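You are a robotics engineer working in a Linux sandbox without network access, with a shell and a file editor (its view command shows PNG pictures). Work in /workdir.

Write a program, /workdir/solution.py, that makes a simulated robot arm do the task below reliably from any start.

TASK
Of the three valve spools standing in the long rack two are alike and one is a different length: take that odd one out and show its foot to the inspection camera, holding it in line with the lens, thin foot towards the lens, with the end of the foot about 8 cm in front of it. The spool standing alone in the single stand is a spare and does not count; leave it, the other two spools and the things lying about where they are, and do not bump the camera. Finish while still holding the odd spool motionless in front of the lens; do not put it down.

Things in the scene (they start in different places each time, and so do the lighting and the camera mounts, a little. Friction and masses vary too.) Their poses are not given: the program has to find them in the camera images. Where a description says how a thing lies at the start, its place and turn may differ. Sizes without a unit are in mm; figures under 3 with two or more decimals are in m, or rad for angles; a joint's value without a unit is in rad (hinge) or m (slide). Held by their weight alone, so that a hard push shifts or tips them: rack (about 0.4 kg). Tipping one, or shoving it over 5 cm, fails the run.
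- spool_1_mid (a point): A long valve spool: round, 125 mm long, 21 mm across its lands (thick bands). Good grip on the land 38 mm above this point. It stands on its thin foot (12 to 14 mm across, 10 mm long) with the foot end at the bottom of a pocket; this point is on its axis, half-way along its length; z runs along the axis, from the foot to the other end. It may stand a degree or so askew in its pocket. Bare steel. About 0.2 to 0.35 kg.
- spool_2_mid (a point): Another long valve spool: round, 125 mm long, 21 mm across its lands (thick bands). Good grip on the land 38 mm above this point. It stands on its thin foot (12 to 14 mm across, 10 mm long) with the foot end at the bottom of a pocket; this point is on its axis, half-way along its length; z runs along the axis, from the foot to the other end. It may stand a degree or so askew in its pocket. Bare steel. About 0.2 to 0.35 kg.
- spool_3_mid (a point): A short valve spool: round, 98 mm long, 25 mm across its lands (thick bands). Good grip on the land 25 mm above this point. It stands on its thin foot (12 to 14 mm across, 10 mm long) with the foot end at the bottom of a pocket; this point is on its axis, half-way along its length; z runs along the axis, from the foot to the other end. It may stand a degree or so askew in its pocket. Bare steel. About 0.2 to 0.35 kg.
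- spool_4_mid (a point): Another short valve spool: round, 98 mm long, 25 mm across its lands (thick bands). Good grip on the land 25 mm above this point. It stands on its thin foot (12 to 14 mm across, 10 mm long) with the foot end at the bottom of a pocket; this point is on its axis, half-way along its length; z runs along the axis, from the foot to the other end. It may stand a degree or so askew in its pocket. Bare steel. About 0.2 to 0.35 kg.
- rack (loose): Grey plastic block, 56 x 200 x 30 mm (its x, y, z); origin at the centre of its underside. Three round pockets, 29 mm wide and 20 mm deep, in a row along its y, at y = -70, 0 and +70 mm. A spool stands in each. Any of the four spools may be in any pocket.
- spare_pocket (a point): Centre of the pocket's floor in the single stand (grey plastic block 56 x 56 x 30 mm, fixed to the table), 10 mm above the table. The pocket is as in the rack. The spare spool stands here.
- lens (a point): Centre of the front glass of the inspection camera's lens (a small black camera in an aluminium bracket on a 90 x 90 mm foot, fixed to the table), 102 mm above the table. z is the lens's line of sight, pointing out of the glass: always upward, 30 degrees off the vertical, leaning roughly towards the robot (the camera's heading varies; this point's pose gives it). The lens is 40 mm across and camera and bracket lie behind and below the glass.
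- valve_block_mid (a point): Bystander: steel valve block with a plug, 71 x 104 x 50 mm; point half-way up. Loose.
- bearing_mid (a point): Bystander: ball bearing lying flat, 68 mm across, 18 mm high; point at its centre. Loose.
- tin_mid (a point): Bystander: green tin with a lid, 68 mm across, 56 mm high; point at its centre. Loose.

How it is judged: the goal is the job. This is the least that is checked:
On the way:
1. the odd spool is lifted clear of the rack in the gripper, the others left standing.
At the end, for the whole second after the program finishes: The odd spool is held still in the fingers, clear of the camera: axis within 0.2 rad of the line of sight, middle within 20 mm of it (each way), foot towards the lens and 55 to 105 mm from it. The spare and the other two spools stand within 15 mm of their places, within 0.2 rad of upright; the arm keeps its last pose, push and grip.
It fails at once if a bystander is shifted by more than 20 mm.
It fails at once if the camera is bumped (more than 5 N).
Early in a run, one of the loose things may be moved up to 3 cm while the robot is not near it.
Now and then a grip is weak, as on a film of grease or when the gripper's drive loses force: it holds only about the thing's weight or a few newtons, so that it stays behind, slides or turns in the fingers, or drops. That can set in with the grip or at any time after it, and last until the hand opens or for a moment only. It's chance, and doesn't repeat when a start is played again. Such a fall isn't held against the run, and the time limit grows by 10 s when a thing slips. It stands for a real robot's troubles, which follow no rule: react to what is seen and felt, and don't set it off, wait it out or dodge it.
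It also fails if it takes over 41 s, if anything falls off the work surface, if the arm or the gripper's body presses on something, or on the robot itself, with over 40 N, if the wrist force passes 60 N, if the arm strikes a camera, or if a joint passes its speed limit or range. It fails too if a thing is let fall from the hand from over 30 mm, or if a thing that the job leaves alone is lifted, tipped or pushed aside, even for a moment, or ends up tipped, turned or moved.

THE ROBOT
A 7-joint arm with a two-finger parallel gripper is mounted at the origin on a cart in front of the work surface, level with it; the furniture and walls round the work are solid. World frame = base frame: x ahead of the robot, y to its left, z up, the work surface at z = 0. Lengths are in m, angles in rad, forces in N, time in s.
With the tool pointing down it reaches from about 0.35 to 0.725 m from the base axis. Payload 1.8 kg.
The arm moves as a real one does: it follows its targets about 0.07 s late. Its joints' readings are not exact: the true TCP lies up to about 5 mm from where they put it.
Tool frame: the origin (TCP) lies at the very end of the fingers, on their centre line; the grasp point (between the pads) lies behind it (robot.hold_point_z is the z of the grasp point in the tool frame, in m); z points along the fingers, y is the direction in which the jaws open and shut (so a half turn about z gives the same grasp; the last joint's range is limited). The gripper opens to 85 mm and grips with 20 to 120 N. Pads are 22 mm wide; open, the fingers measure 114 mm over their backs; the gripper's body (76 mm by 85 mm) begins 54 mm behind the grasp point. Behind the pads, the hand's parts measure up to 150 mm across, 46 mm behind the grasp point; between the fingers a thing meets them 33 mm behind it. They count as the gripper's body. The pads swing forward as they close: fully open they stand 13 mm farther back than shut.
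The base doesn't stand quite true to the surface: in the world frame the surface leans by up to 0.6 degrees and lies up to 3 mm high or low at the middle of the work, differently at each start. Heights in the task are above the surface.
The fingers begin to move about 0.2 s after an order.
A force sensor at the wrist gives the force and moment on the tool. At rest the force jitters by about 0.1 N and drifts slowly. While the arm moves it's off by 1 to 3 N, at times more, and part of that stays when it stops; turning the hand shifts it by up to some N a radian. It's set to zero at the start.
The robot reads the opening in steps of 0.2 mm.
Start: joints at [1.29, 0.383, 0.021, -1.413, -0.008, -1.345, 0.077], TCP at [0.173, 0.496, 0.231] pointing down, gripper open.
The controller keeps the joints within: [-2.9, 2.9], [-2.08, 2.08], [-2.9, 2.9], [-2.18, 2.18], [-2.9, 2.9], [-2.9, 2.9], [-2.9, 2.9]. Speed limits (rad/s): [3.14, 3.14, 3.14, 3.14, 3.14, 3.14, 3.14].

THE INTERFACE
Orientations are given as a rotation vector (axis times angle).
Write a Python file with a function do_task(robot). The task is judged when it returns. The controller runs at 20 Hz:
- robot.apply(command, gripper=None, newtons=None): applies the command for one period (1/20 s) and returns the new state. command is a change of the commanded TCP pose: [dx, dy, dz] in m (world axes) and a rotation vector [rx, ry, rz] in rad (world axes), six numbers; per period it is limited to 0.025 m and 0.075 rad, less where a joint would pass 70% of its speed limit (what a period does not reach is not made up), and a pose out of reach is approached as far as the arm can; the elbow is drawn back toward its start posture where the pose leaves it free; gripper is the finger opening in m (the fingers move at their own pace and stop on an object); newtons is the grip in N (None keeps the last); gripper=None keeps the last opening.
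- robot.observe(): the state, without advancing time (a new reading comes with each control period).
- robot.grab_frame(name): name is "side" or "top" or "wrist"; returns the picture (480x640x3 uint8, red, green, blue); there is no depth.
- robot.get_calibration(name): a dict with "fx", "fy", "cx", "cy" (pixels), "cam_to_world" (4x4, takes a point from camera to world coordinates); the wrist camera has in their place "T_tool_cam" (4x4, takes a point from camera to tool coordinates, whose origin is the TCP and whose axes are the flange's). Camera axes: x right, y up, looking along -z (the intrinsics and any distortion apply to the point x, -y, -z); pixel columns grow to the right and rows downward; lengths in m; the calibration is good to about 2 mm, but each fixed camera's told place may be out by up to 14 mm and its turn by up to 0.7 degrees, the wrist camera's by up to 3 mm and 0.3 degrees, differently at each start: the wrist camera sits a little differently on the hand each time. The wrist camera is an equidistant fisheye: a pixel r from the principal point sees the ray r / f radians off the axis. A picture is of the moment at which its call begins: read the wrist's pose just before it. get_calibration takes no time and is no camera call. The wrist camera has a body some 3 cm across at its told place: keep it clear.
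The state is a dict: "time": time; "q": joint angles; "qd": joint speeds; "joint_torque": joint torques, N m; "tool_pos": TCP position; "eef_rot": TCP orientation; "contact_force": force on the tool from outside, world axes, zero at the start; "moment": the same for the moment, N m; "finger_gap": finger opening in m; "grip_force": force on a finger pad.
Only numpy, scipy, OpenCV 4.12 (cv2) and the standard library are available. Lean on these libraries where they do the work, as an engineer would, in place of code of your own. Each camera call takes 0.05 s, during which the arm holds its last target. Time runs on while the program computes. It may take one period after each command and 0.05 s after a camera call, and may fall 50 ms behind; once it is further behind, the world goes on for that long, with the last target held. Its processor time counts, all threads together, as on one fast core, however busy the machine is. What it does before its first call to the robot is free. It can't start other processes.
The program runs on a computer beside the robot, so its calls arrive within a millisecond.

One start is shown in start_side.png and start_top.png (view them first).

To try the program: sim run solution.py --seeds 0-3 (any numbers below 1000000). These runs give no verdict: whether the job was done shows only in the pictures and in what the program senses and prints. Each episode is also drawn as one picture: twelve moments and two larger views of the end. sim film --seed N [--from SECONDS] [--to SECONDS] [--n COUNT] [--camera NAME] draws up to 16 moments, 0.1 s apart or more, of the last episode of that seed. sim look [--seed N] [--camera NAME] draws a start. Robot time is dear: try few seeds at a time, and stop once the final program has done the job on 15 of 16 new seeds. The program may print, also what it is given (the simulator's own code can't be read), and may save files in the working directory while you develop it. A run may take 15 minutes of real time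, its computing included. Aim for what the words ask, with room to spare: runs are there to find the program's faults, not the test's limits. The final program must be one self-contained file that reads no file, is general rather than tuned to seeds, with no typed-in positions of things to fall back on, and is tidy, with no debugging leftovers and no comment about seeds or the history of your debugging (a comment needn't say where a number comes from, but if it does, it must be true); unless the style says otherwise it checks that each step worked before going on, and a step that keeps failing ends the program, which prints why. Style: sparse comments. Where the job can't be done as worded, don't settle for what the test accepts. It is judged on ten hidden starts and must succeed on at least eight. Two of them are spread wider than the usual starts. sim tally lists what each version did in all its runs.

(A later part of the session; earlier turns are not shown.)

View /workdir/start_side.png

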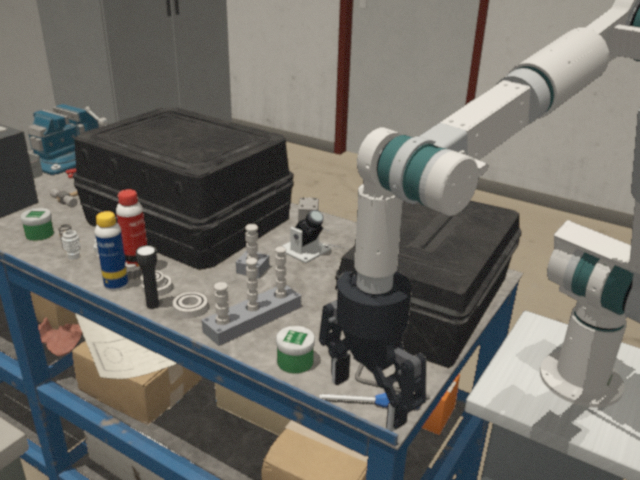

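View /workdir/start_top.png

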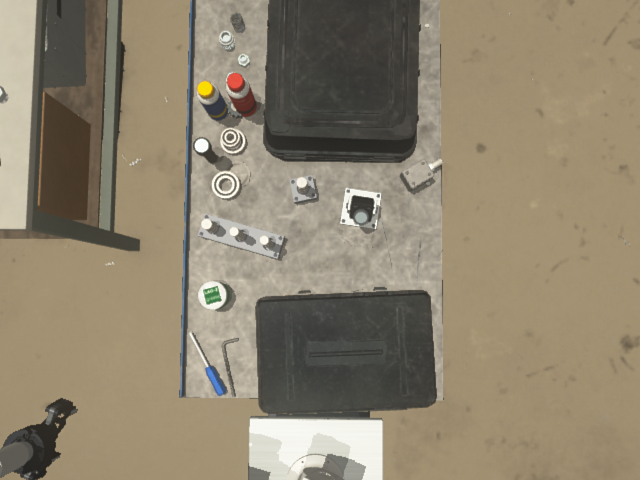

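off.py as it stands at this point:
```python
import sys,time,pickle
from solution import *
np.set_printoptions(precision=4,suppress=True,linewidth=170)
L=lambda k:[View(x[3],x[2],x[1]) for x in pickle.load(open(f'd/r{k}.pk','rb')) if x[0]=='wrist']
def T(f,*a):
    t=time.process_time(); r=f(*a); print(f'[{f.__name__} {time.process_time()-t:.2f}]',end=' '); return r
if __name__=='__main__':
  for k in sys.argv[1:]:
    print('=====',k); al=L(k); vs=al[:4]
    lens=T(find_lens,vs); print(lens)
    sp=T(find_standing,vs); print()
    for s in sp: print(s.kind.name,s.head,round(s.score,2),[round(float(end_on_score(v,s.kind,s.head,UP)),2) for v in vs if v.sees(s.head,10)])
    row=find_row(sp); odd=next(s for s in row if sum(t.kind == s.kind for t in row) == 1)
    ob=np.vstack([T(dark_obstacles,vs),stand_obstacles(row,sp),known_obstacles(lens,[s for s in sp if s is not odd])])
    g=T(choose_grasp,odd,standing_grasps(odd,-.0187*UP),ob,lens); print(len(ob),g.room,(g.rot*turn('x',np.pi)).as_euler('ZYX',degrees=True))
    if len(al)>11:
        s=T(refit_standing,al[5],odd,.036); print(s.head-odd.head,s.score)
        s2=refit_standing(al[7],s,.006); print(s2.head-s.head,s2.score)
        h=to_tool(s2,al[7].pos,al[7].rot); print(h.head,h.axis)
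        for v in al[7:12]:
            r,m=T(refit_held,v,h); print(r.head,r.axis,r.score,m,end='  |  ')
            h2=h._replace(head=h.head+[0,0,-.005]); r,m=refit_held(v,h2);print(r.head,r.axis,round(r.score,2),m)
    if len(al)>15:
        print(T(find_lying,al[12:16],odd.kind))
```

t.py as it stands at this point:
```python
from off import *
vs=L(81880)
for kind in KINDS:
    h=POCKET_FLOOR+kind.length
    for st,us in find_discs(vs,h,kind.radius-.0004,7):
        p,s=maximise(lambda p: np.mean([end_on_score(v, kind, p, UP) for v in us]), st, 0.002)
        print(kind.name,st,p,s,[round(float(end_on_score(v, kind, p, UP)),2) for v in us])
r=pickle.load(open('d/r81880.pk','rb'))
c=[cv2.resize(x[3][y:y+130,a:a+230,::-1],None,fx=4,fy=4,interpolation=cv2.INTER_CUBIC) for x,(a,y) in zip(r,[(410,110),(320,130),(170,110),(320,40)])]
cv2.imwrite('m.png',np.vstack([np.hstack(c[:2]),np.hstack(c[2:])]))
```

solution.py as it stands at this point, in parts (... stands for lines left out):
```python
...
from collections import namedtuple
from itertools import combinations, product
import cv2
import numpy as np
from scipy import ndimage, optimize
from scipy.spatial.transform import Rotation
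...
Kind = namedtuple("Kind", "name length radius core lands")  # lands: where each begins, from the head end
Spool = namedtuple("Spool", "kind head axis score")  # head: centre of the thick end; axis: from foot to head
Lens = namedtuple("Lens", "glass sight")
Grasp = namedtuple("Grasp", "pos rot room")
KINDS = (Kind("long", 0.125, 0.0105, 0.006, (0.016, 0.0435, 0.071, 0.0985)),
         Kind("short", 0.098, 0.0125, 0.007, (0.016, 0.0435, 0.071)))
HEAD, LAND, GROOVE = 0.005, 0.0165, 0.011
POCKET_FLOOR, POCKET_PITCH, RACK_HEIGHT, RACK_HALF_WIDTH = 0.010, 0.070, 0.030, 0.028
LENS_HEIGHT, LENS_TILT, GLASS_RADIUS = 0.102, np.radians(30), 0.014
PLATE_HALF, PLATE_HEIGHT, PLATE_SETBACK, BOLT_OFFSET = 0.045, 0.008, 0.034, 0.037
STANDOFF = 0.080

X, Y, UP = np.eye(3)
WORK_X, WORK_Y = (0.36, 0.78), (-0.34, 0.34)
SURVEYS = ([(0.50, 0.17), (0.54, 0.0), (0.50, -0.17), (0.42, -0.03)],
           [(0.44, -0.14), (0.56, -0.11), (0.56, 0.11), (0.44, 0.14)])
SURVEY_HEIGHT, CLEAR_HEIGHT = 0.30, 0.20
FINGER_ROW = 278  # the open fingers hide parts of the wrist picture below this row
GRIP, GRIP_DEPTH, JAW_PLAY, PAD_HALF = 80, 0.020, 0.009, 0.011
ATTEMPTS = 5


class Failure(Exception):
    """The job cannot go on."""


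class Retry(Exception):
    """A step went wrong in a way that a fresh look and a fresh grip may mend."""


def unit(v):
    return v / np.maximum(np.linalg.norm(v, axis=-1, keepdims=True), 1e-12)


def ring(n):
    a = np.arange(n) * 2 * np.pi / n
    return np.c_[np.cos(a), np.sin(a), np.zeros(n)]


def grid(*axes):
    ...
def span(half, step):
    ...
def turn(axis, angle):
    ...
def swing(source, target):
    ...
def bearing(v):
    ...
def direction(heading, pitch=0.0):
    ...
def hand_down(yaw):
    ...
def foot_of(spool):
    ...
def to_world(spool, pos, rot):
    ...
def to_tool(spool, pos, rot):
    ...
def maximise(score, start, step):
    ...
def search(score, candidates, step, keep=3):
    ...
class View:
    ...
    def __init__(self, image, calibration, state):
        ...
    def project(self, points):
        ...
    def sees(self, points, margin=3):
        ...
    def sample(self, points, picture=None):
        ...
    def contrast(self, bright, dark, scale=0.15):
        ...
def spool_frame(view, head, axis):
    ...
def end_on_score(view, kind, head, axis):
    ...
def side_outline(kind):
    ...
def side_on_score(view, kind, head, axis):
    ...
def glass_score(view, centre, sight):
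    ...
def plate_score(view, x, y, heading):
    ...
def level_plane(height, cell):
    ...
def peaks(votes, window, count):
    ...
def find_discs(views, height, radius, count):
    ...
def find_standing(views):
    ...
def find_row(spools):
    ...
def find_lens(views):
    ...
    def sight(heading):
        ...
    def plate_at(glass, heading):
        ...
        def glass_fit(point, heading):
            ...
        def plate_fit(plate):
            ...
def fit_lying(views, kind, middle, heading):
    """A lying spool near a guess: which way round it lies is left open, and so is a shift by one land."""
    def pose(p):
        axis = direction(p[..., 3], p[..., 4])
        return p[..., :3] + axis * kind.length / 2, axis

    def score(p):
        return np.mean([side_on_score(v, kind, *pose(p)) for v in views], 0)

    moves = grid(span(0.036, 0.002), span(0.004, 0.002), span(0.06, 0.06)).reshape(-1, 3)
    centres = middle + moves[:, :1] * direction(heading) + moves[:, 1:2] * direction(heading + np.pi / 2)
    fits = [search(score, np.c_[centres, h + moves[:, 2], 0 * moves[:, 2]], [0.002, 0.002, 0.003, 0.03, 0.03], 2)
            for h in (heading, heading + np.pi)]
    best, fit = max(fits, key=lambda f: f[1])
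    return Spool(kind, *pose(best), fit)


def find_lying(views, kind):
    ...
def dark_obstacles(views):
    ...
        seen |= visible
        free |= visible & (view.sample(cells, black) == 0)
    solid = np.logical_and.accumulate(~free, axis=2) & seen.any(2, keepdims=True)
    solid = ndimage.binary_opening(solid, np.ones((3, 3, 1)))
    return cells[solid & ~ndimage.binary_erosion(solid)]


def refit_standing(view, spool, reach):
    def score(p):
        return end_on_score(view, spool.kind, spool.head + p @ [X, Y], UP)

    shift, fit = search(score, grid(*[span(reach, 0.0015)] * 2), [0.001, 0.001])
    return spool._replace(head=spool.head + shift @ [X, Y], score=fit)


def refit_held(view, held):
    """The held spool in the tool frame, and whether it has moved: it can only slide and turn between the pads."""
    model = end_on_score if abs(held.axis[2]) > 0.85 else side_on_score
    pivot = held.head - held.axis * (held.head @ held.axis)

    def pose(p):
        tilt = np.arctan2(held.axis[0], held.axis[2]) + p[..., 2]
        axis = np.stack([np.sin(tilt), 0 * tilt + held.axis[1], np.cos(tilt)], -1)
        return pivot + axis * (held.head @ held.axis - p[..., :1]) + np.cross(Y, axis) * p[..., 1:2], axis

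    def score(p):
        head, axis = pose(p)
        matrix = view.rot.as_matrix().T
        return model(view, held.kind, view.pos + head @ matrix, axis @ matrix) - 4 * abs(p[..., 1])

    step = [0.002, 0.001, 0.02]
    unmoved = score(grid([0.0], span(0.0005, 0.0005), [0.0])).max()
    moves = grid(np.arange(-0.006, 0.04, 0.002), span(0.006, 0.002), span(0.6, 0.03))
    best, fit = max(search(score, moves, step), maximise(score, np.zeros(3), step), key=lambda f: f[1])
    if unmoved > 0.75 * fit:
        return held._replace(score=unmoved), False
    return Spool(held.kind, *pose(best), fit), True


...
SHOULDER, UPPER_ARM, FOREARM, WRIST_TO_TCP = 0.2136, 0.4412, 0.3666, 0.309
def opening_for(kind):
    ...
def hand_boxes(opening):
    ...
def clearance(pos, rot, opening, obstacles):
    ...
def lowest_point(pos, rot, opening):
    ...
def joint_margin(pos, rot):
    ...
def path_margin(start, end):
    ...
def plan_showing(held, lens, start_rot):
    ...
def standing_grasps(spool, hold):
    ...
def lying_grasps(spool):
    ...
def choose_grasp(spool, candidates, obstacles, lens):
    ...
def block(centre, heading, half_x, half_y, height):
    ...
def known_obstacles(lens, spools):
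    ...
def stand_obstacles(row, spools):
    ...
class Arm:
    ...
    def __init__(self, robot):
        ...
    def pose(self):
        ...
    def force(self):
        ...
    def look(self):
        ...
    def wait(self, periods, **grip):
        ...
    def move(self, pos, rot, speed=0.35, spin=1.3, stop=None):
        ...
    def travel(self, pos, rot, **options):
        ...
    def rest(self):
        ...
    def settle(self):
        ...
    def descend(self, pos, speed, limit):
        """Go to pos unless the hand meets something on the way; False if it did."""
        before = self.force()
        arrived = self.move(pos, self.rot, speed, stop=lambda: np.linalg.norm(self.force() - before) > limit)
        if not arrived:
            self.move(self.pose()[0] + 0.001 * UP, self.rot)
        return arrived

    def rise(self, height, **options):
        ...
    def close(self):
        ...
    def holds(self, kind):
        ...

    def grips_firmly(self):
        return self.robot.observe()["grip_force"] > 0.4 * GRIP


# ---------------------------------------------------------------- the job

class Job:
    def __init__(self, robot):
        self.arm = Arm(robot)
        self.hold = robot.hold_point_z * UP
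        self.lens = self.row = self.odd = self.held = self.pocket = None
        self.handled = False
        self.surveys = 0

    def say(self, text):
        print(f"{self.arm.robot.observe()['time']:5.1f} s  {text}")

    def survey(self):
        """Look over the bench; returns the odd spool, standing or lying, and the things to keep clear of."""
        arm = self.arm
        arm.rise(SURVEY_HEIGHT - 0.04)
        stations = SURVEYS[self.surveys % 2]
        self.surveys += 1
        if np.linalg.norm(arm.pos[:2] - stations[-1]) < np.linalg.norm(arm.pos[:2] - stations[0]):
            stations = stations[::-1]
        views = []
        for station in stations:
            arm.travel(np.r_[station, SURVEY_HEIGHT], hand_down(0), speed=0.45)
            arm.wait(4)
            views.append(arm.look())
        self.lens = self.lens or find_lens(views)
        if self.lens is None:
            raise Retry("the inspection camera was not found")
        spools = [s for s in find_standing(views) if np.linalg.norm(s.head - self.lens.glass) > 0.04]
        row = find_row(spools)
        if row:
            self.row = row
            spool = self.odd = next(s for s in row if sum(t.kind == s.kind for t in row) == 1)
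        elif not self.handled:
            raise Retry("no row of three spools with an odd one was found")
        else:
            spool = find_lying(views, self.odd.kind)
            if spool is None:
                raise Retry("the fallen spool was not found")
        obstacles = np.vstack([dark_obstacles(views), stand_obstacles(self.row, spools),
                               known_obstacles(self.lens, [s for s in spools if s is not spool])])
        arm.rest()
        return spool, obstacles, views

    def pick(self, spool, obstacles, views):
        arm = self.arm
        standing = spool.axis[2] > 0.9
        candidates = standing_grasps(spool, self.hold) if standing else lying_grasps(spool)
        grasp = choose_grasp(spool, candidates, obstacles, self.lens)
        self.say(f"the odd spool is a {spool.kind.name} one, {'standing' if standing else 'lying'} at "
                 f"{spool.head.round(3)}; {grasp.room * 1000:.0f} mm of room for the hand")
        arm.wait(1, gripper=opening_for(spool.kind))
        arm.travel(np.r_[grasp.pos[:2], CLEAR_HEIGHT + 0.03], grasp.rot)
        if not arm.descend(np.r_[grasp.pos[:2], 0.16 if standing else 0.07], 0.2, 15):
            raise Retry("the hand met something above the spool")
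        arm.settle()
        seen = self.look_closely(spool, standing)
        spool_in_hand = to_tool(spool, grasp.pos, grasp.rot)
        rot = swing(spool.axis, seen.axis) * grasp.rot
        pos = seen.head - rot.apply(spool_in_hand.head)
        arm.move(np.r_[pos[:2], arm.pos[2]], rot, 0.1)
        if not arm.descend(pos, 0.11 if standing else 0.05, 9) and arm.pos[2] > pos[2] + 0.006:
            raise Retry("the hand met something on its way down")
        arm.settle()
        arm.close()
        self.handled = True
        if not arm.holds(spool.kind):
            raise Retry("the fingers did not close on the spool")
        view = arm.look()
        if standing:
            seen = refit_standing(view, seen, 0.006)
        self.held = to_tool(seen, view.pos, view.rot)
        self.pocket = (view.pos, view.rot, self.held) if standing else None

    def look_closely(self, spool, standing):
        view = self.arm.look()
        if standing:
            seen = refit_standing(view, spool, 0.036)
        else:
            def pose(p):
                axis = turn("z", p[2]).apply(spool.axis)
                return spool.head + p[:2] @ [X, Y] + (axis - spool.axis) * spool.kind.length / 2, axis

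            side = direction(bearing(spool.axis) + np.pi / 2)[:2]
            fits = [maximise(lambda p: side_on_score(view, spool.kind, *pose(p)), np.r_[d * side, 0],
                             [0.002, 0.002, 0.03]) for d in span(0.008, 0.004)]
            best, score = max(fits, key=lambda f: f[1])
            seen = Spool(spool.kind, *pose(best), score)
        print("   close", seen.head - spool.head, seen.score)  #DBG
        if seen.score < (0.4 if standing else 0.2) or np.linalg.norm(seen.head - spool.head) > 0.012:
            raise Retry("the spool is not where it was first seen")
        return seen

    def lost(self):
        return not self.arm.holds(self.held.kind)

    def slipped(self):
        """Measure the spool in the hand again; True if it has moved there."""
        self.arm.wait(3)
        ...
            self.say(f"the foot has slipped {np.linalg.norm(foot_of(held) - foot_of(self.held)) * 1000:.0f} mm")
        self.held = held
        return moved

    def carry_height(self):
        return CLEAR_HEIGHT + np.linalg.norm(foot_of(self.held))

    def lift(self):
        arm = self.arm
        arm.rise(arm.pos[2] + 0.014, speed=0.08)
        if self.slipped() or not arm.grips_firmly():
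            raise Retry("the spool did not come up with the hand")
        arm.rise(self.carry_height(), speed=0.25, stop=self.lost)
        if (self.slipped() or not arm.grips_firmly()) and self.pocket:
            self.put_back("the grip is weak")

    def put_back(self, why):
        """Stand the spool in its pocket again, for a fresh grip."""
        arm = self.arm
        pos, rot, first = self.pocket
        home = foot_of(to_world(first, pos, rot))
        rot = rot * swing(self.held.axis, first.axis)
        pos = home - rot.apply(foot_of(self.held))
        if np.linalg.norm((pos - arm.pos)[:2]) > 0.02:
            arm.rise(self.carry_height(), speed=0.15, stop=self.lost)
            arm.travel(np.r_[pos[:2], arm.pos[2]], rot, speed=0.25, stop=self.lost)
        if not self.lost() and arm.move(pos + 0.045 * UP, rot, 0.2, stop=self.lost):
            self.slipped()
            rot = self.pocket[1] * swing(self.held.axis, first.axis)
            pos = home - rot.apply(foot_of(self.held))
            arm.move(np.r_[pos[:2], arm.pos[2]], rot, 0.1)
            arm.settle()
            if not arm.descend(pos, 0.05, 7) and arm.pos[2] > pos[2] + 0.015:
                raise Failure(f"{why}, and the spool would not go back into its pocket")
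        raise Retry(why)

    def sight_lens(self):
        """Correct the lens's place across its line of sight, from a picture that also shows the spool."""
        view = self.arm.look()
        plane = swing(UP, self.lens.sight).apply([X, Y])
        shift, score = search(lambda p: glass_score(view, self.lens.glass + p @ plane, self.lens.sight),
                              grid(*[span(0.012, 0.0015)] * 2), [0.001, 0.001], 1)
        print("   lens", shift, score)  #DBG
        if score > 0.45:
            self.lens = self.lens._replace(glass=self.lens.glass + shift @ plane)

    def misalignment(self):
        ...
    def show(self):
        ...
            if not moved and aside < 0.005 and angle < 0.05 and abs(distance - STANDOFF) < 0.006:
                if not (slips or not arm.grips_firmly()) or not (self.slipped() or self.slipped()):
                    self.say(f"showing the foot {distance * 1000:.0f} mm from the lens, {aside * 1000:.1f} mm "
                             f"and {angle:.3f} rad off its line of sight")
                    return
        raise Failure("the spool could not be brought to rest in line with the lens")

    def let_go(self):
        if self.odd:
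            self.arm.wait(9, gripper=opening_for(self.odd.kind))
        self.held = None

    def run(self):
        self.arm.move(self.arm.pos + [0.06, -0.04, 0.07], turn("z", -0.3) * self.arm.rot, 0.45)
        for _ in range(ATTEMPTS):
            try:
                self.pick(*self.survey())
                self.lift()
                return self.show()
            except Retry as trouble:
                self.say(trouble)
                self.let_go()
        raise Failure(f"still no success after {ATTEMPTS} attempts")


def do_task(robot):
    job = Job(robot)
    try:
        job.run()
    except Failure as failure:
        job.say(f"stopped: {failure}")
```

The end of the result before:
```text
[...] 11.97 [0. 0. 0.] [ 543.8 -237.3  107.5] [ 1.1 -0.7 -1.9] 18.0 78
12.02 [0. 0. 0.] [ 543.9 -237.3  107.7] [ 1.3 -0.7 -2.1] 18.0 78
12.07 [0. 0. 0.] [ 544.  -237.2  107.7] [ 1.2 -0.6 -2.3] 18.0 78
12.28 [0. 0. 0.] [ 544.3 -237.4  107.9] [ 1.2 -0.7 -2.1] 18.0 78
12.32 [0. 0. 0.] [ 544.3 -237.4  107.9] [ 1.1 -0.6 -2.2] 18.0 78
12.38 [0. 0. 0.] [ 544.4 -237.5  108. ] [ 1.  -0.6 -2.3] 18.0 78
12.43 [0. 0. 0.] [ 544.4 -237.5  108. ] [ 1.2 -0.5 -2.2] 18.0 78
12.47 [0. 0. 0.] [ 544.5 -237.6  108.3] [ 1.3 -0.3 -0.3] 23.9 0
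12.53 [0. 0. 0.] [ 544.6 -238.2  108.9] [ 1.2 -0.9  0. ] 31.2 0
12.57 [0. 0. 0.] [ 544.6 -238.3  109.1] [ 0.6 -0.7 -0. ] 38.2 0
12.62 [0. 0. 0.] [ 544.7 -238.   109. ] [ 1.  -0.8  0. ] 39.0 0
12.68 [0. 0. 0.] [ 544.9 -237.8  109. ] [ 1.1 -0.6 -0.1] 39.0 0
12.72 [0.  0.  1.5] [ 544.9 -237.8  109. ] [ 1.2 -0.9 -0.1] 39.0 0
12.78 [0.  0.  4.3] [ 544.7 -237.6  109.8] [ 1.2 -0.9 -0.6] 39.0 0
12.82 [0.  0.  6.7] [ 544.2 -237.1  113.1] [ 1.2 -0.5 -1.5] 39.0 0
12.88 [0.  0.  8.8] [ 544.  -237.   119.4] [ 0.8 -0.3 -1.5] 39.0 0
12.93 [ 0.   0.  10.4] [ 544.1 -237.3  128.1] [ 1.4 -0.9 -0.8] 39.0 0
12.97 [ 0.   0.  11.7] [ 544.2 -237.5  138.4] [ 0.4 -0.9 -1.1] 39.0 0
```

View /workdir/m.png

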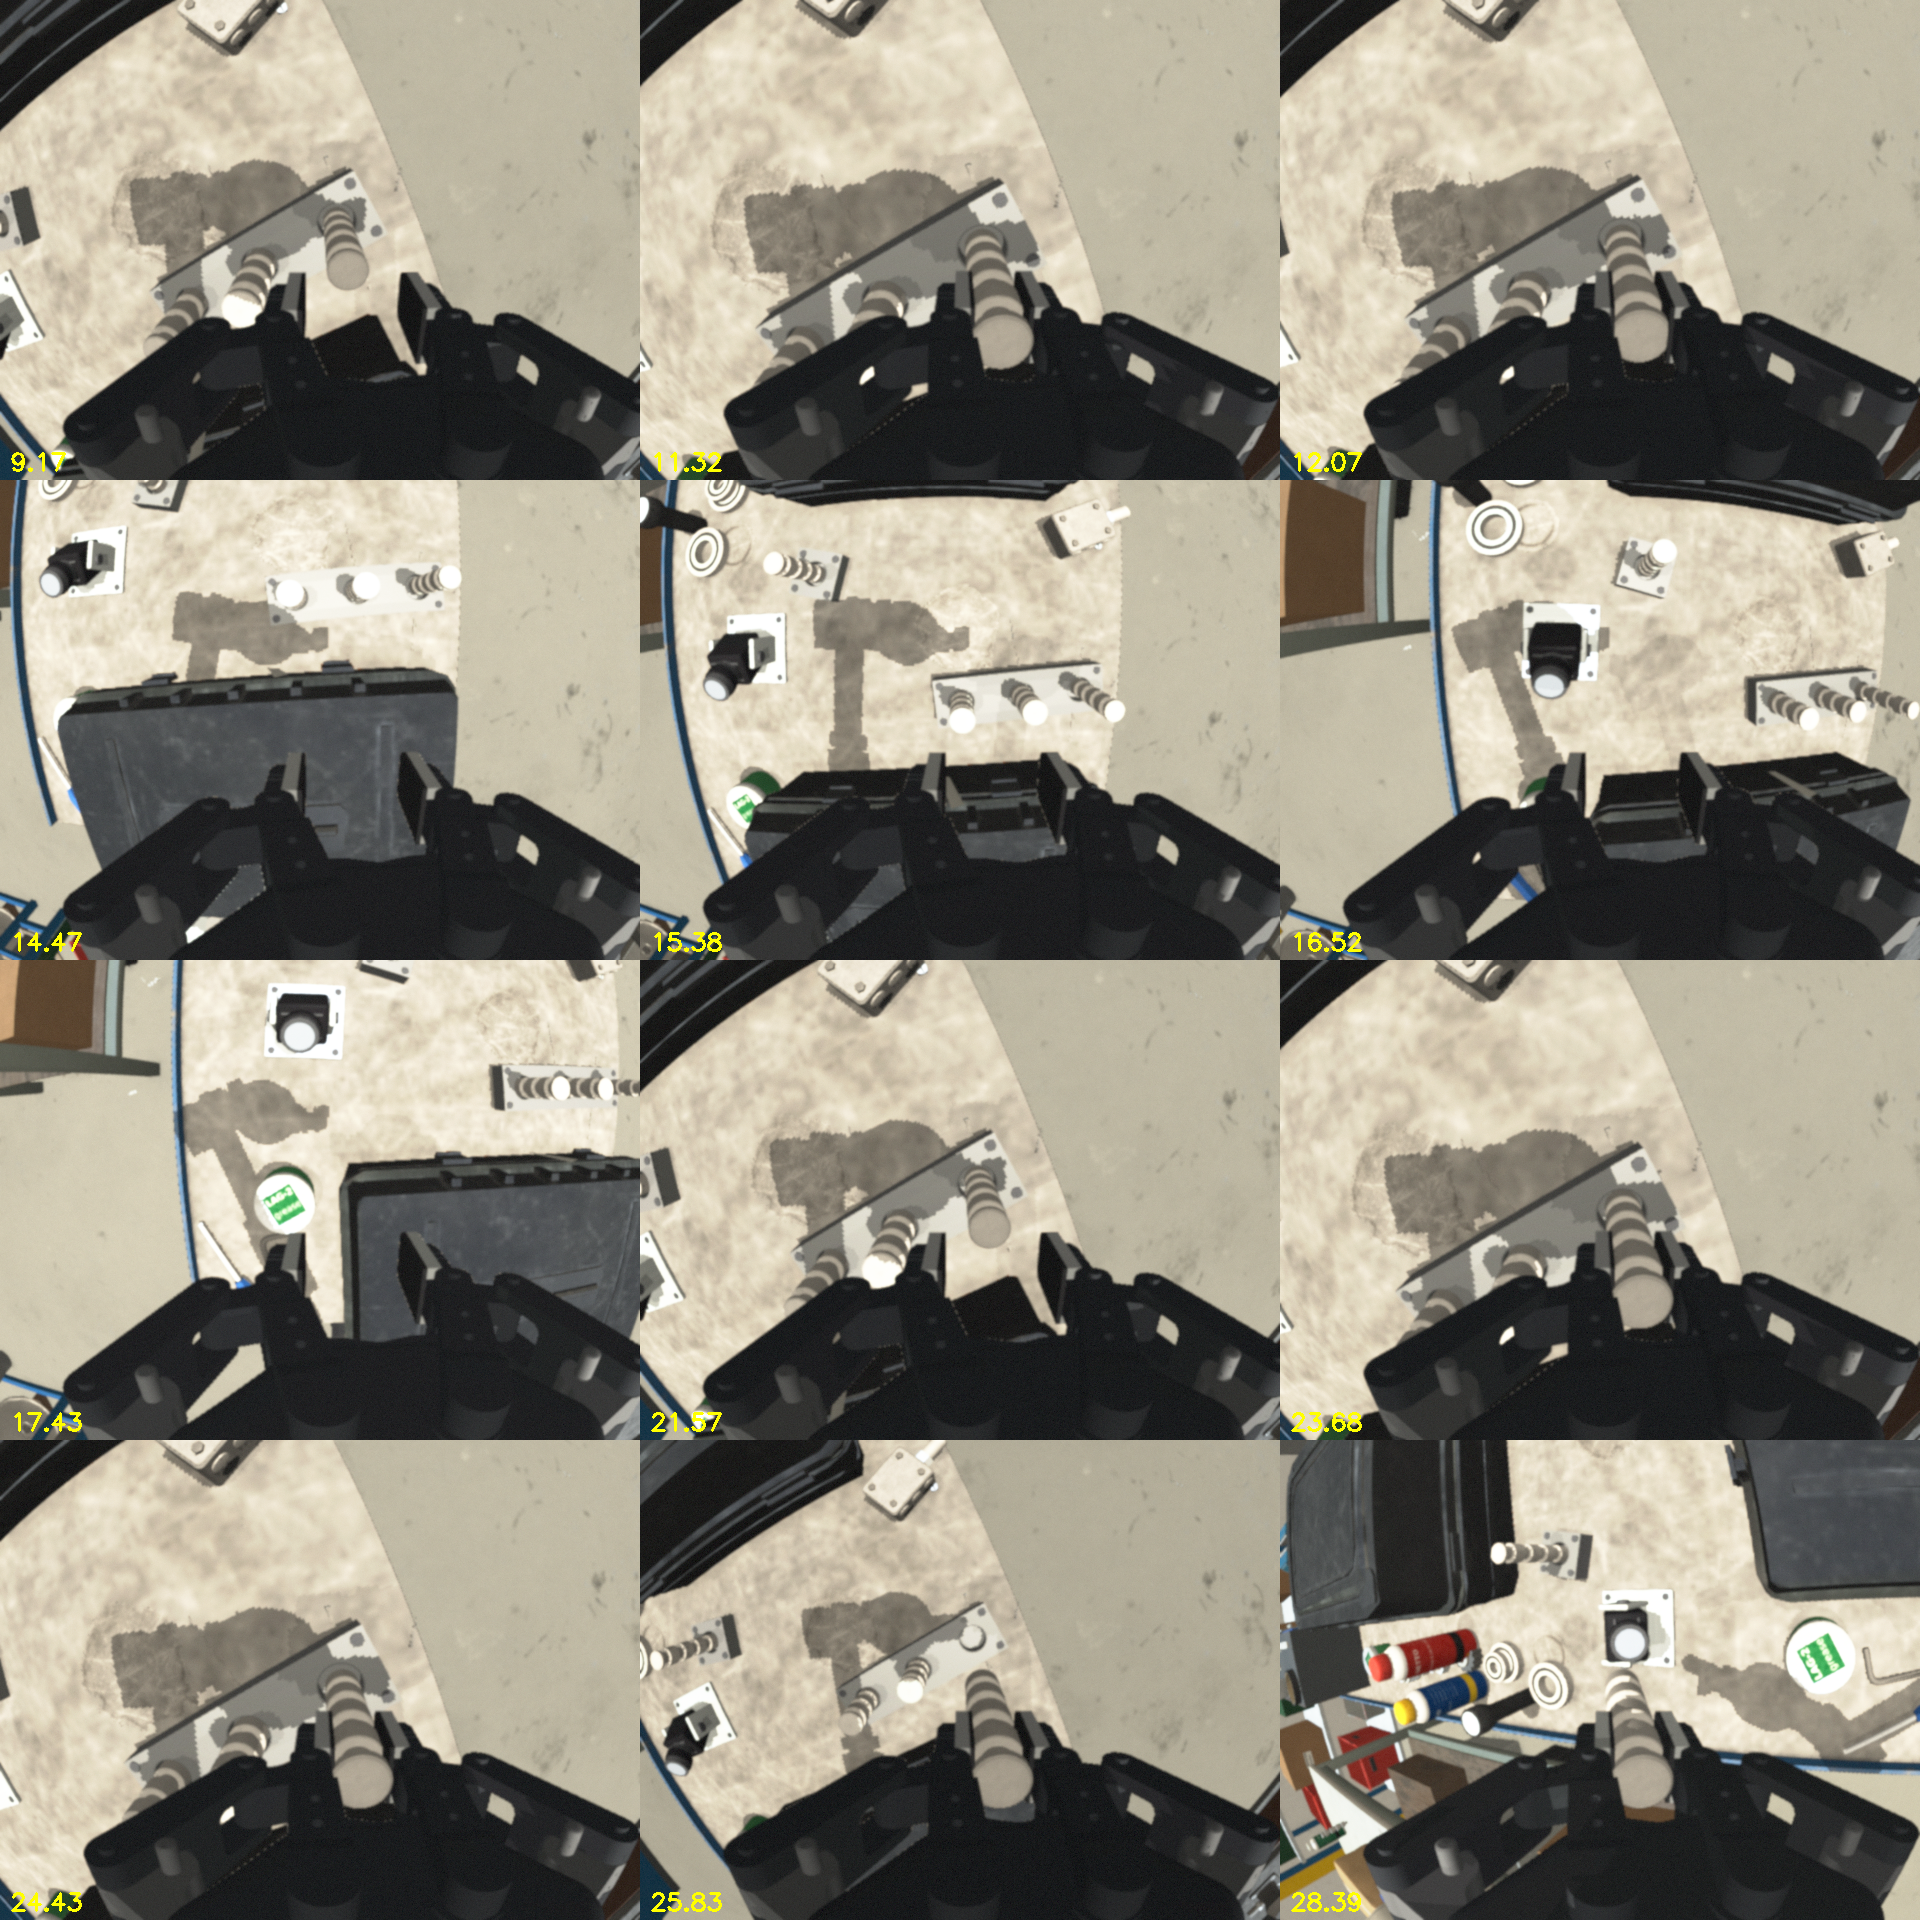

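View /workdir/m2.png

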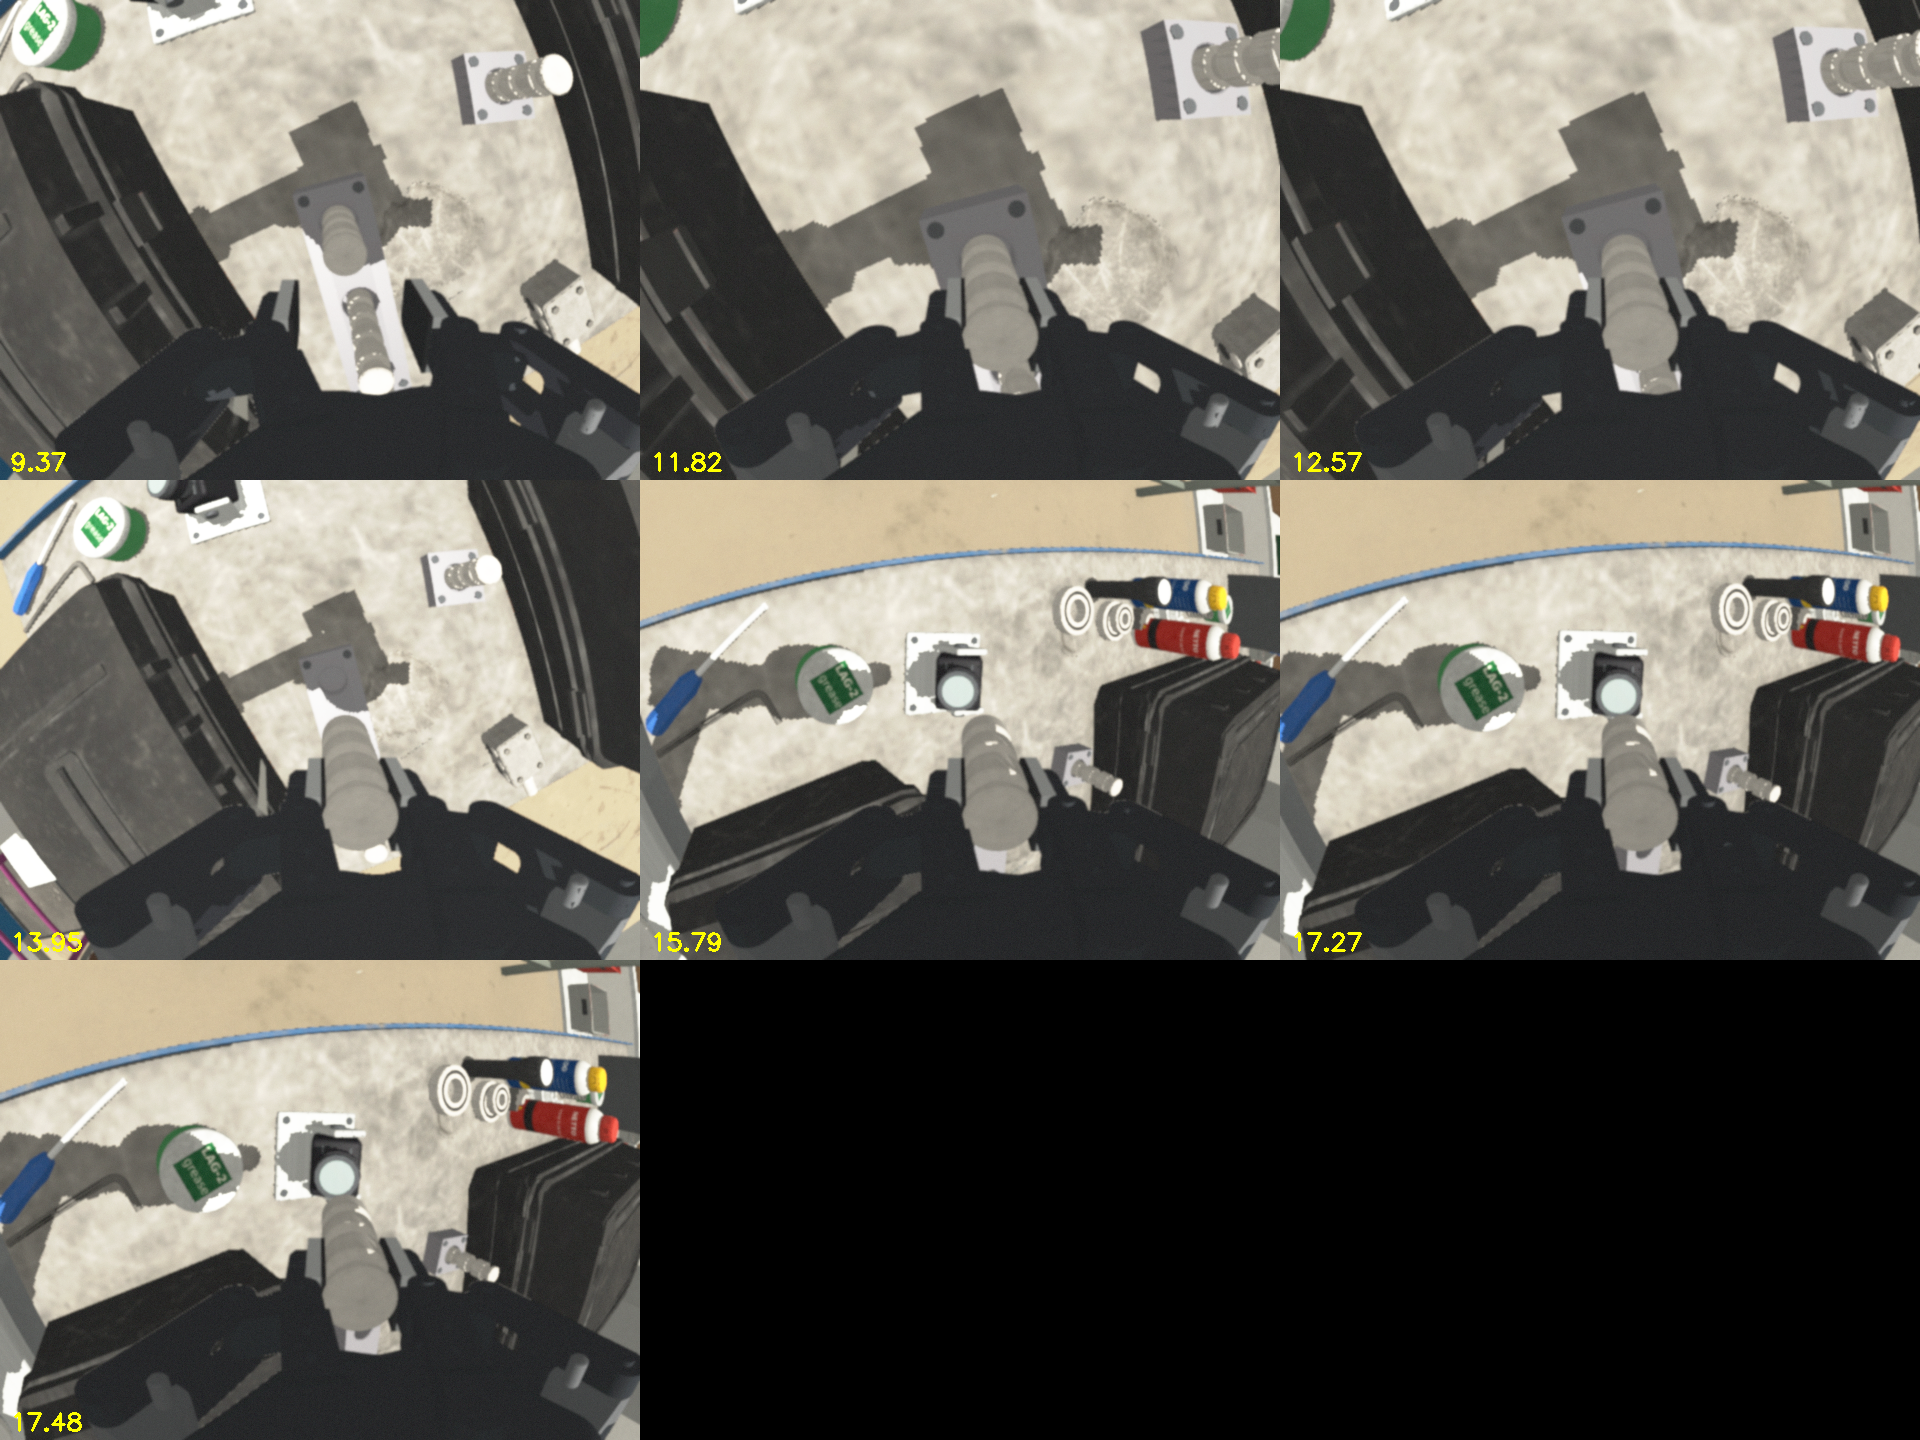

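```bash
cd /workdir; python3 - <<'E'
s=open('solution.py').read()
def rep(a,b):
    global s
    assert s.count(a)==1,a
    s=s.replace(a,b)
rep('''class Retry(Exception):
    """A step went wrong in a way that a fresh look and a fresh grip may mend."""
''','''class Retry(Exception):
    """A step went wrong in a way that a fresh look over the bench may mend."""


class Regrip(Retry):
    """The spool is back where it was picked up and needs a fresh grip."""
''')
a=s.index("def refit_standing"); b=s.index("def refit_held")
s=s[:a]+'''def refit_standing(view, spool, reach, may_lean=False):
    def pose(p):
        head = spool.head + p @ [X, Y]
        return head, unit(head - foot_of(spool)) if may_lean else spool.axis

    shift, fit = search(lambda p: end_on_score(view, spool.kind, *pose(p)), grid(*[span(reach, 0.0015)] * 2),
                        [0.001, 0.001])
    return Spool(spool.kind, *pose(shift), fit)


def refit_lying(view, spool):
    """It may have rolled a little."""
    side = direction(bearing(spool.axis) + np.pi / 2)

    def pose(p):
        axis = unit(spool.axis + p[..., 1:2] * side)
        return spool.head + (axis - spool.axis) * spool.kind.length / 2 + p[..., :1] * side + p[..., 2:] * axis, axis

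    best, fit = search(lambda p: side_on_score(view, spool.kind, *pose(p)),
                       grid(span(0.016, 0.0015), span(0.15, 0.03), span(0.004, 0.002)), [0.001, 0.02, 0.001])
    return Spool(spool.kind, *pose(best), fit)


'''+s[b:]
rep('''    best, fit = max(fits, key=lambda f: f[1])
    return Spool(kind, *pose(best), fit)
''','''    best, fit = max(fits, key=lambda f: f[1])
    if abs(best[4]) < 0.06:
        best[4] = 0
    return Spool(kind, *pose(best), fit)
''')
rep('''        if not arrived:
            self.move(self.pose()[0] + 0.001 * UP, self.rot)
''','''        if not arrived:
            back = min(self.pose()[0][2] + 0.0015 - self.pos[2], 0.024) * UP
            self.robot.apply(np.r_[back, 0, 0, 0])
            self.pos = self.pos + back
''')
a=s.index("class Job:"); b=s.index("    def lost(self)")
s=s[:a]+'''class Job:
    def __init__(self, robot):
        self.arm = Arm(robot)
        self.hold = robot.hold_point_z * UP
        self.lens = self.row = self.odd = None
        self.target = self.grasp = self.held = self.pocket = None
        self.handled = False
        self.surveys = 0

    def say(self, text):
        print(f"{self.arm.robot.observe()['time']:5.1f} s  {text}")

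    def look_over_bench(self):
        arm = self.arm
        arm.rise(SURVEY_HEIGHT - 0.04)
        stations = SURVEYS[self.surveys % 2]
        self.surveys += 1
        if np.linalg.norm(arm.pos[:2] - stations[-1]) < np.linalg.norm(arm.pos[:2] - stations[0]):
            stations = stations[::-1]
        views = []
        for station in stations:
            arm.travel(np.r_[station, SURVEY_HEIGHT], hand_down(0), speed=0.45)
            arm.wait(4)
            views.append(arm.look())
        return views

    def survey(self):
        """Find the lens and the odd spool, in the rack or fallen, and plan a grasp."""
        views = self.look_over_bench()
        self.lens = self.lens or find_lens(views)
        if self.lens is None:
            raise Retry("the inspection camera was not found")
        spools = [s for s in find_standing(views) if np.linalg.norm(s.head - self.lens.glass) > 0.04]
        if not self.handled:
            self.row = find_row(spools)
            if self.row is None:
                raise Retry("no row of three spools with an odd one was found")
            self.odd = next(s for s in self.row if sum(t.kind == s.kind for t in self.row) == 1)
        others = [s for s in spools if np.linalg.norm((s.head - self.odd.head)[:2]) > 0.03]
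        fallen = find_lying(views, self.odd.kind) if len(others) == len(spools) else None
        self.target = fallen or self.odd
        obstacles = np.vstack([dark_obstacles(views), stand_obstacles(self.row, others),
                               known_obstacles(self.lens, others)])
        candidates = lying_grasps(fallen) if fallen else standing_grasps(self.odd, self.hold)
        self.grasp = choose_grasp(self.target, candidates, obstacles, self.lens)
        self.say(f"the odd spool is a {self.odd.kind.name} one, {'lying' if fallen else 'standing'} at "
                 f"{self.target.head.round(3)}; {self.grasp.room * 1000:.0f} mm of room for the hand")
        self.arm.rest()
        self.arm.wait(1, gripper=opening_for(self.odd.kind))
        self.arm.travel(np.r_[self.grasp.pos[:2], CLEAR_HEIGHT + 0.03], self.grasp.rot)

    def pick(self):
        arm, spool, grasp = self.arm, self.target, self.grasp
        standing = spool is self.odd
        if not arm.descend(np.r_[grasp.pos[:2], 0.16 if standing else 0.07], 0.2, 15):
            raise Retry("the hand met something above the spool")
        arm.settle()
        seen = refit_standing(arm.look(), spool, 0.036, self.handled) if standing else refit_lying(arm.look(), spool)
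        print("   close", seen.head - spool.head, seen.axis, seen.score)  #DBG
        if seen.score < (0.45 if standing else 0.2) or (
                not self.handled and np.linalg.norm(seen.head - spool.head) > 0.008):
            raise Retry("the spool is not where it was expected")
        rot = swing(spool.axis, seen.axis) * grasp.rot
        pos = seen.head - rot.apply(to_tool(spool, grasp.pos, grasp.rot).head)
        arm.move(np.r_[pos[:2], arm.pos[2]], rot, 0.1)
        if not arm.descend(pos + (0 if standing else 0.008) * UP, 0.1, 9):
            raise Retry("the hand met something on its way down")
        if not standing and not arm.descend(pos, 0.015, 4):
            arm.rise(arm.pos[2] + 0.002)
        arm.settle()
        arm.close()
        self.handled = True
        if not arm.holds(spool.kind):
            raise Retry("the fingers did not close on the spool")
        view = arm.look()
        if standing:
            seen = refit_standing(view, seen, 0.006)
        self.held, _ = refit_held(view, to_tool(seen, view.pos, view.rot))
        self.pocket = (arm.pos, arm.rot, self.held) if standing else None

'''+s[b:]
a=s.index("    def lift(self)"); b=s.index("    def sight_lens")
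s=s[:a]+'''    def lift(self):
        arm = self.arm
        arm.rise(arm.pos[2] + 0.012, speed=0.08)
        if self.slipped() or not arm.grips_firmly():
            arm.descend(arm.pos - 0.006 * UP, 0.03, 6)
            raise Regrip("the spool did not come up properly with the hand")
        arm.rise(self.carry_height(), speed=0.25, stop=lambda: self.lost() or not arm.grips_firmly())
        if (self.slipped() or not arm.grips_firmly()) and self.pocket:
            self.put_back("the grip is weak")
        arm.rise(self.carry_height() - 0.005, speed=0.15, stop=self.lost)

    def over_pocket(self):
        """The hand pose that stands the spool, as it now sits in the hand, where it was picked up."""
        pos, rot, first = self.pocket
        upright = rot * swing(self.held.axis, first.axis)
        return pos + rot.apply(foot_of(first)) - upright.apply(foot_of(self.held)), upright

    def put_back(self, why):
        arm = self.arm
        pos, rot = self.over_pocket()
        if np.linalg.norm((pos - arm.pos)[:2]) > 0.02:
            arm.rise(self.carry_height(), speed=0.15, stop=self.lost)
            arm.travel(np.r_[pos[:2], arm.pos[2]], rot, speed=0.28, stop=self.lost)
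        if arm.pos[2] > pos[2] + 0.06 and not self.lost():
            arm.move(pos + 0.045 * UP, rot, 0.3, stop=self.lost)
            self.slipped()
            pos, rot = self.over_pocket()
        arm.move(np.r_[pos[:2], arm.pos[2]], rot, 0.1)
        if arm.pos[2] < pos[2] + 0.016 or arm.descend(pos + 0.016 * UP, 0.06, 7):
            arm.descend(pos + 0.003 * UP, 0.02, 5)
        if arm.pos[2] > pos[2] + 0.04:
            raise Failure(f"{why}, and the spool would not go back into its pocket")
        raise Regrip(why)

'''+s[b:]
a=s.index("    def let_go"); b=s.index("def do_task")
s=s[:a]+'''    def run(self):
        self.arm.move(self.arm.pos + [0.06, -0.04, 0.07], turn("z", -0.3) * self.arm.rot, 0.45)
        place_known = False
        for _ in range(ATTEMPTS):
            try:
                if not place_known:
                    self.survey()
                self.pick()
                self.lift()
                return self.show()
            except Retry as trouble:
                self.say(trouble)
                place_known = isinstance(trouble, Regrip)
                if self.handled:
                    self.arm.wait(9, gripper=opening_for(self.odd.kind))
        raise Failure(f"still no success after {ATTEMPTS} attempts")


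'''+s[b:]
rep("FINGER_ROW = 278  # the open fingers","FINGER_ROW = 272  # the fingers")
open('solution.py','w').write(s)
E
cat > t.py <<'E'
from off import *
rng=np.random.default_rng(0)
for k,kind,h in ((81880,1,[0.002,-0.0009,-0.0383]),(866,1,[-0.0009,0,-0.0387]),(80551,0,[0.0007,-0.0016,-0.0384])):
    vs=L(k); true=Spool(KINDS[kind],np.array(h),-UP,1)
    for v in vs[6:10]:
        out=[]
        for dz,t in ((0,0),(.004,0),(.012,0),(.0275,0),(0,.06),(.005,.2),(.005,-.4)):
            ax=turn('y',t).apply(-UP); c=np.array([0,0,-.018])
            g=true._replace(head=c+turn('y',t).apply(true.head-c)+dz*ax,axis=ax)
            r,m=refit_held(v,g); out.append((int(m),round(float(np.linalg.norm(foot_of(r)-foot_of(true))*1000)),round(float(r.score),2)))
        print(k,out)
E
OPENBLAS_NUM_THREADS=1 python3 t.py
```

```text
81880 [(0, 0, 0.76), (0, 4, 0.62), (1, 0, 0.77), (1, 1, 0.77), (0, 5, 0.71), (1, 1, 0.75), (1, 1, 0.75)]
81880 [(0, 0, 0.69), (1, 2, 0.7), (1, 2, 0.7), (1, 1, 0.7), (1, 4, 0.69), (1, 2, 0.68), (1, 42, 0.75)]
81880 [(0, 0, 0.72), (1, 1, 0.73), (1, 1, 0.73), (1, 1, 0.72), (1, 43, 0.73), (1, 4, 0.71), (1, 40, 0.72)]
81880 [(0, 0, 0.73), (0, 4, 0.57), (1, 0, 0.74), (1, 0, 0.74), (1, 0, 0.74), (1, 1, 0.73), (1, 42, 0.76)]
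866 [(0, 0, 0.98), (0, 4, 0.81), (1, 1, 0.99), (1, 1, 0.99), (0, 5, 0.77), (1, 2, 0.97), (1, 2, 0.97)]
866 [(0, 0, 0.92), (0, 4, 0.81), (1, 4, 0.93), (1, 1, 0.93), (1, 4, 0.92), (1, 3, 0.91), (1, 4, 0.92)]
866 [(0, 0, 0.9), (1, 2, 0.9), (1, 2, 0.9), (1, 2, 0.9), (1, 2, 0.9), (1, 2, 0.89), (1, 2, 0.88)]
866 [(0, 0, 0.85), (1, 3, 0.87), (1, 3, 0.87), (1, 3, 0.87), (1, 3, 0.87), (1, 3, 0.86), (1, 6, 0.85)]
80551 [(0, 0, 0.88), (0, 4, 0.73), (1, 0, 0.88), (1, 0, 0.88), (0, 6, 0.68), (1, 1, 0.86), (1, 1, 0.85)]
80551 [(0, 0, 0.77), (0, 4, 0.61), (1, 44, 0.81), (1, 44, 0.81), (1, 43, 0.85), (1, 43, 0.85), (1, 43, 0.79)]
80551 [(0, 0, 0.8), (1, 46, 0.9), (1, 45, 0.9), (1, 0, 0.8), (1, 42, 0.88), (1, 45, 0.9), (1, 2, 0.78)]
80551 [(0, 0, 0.82), (1, 45, 0.9), (1, 45, 0.9), (0, 28, 0.62), (1, 43, 0.88), (1, 44, 0.88), (1, 3, 0.8)]
```

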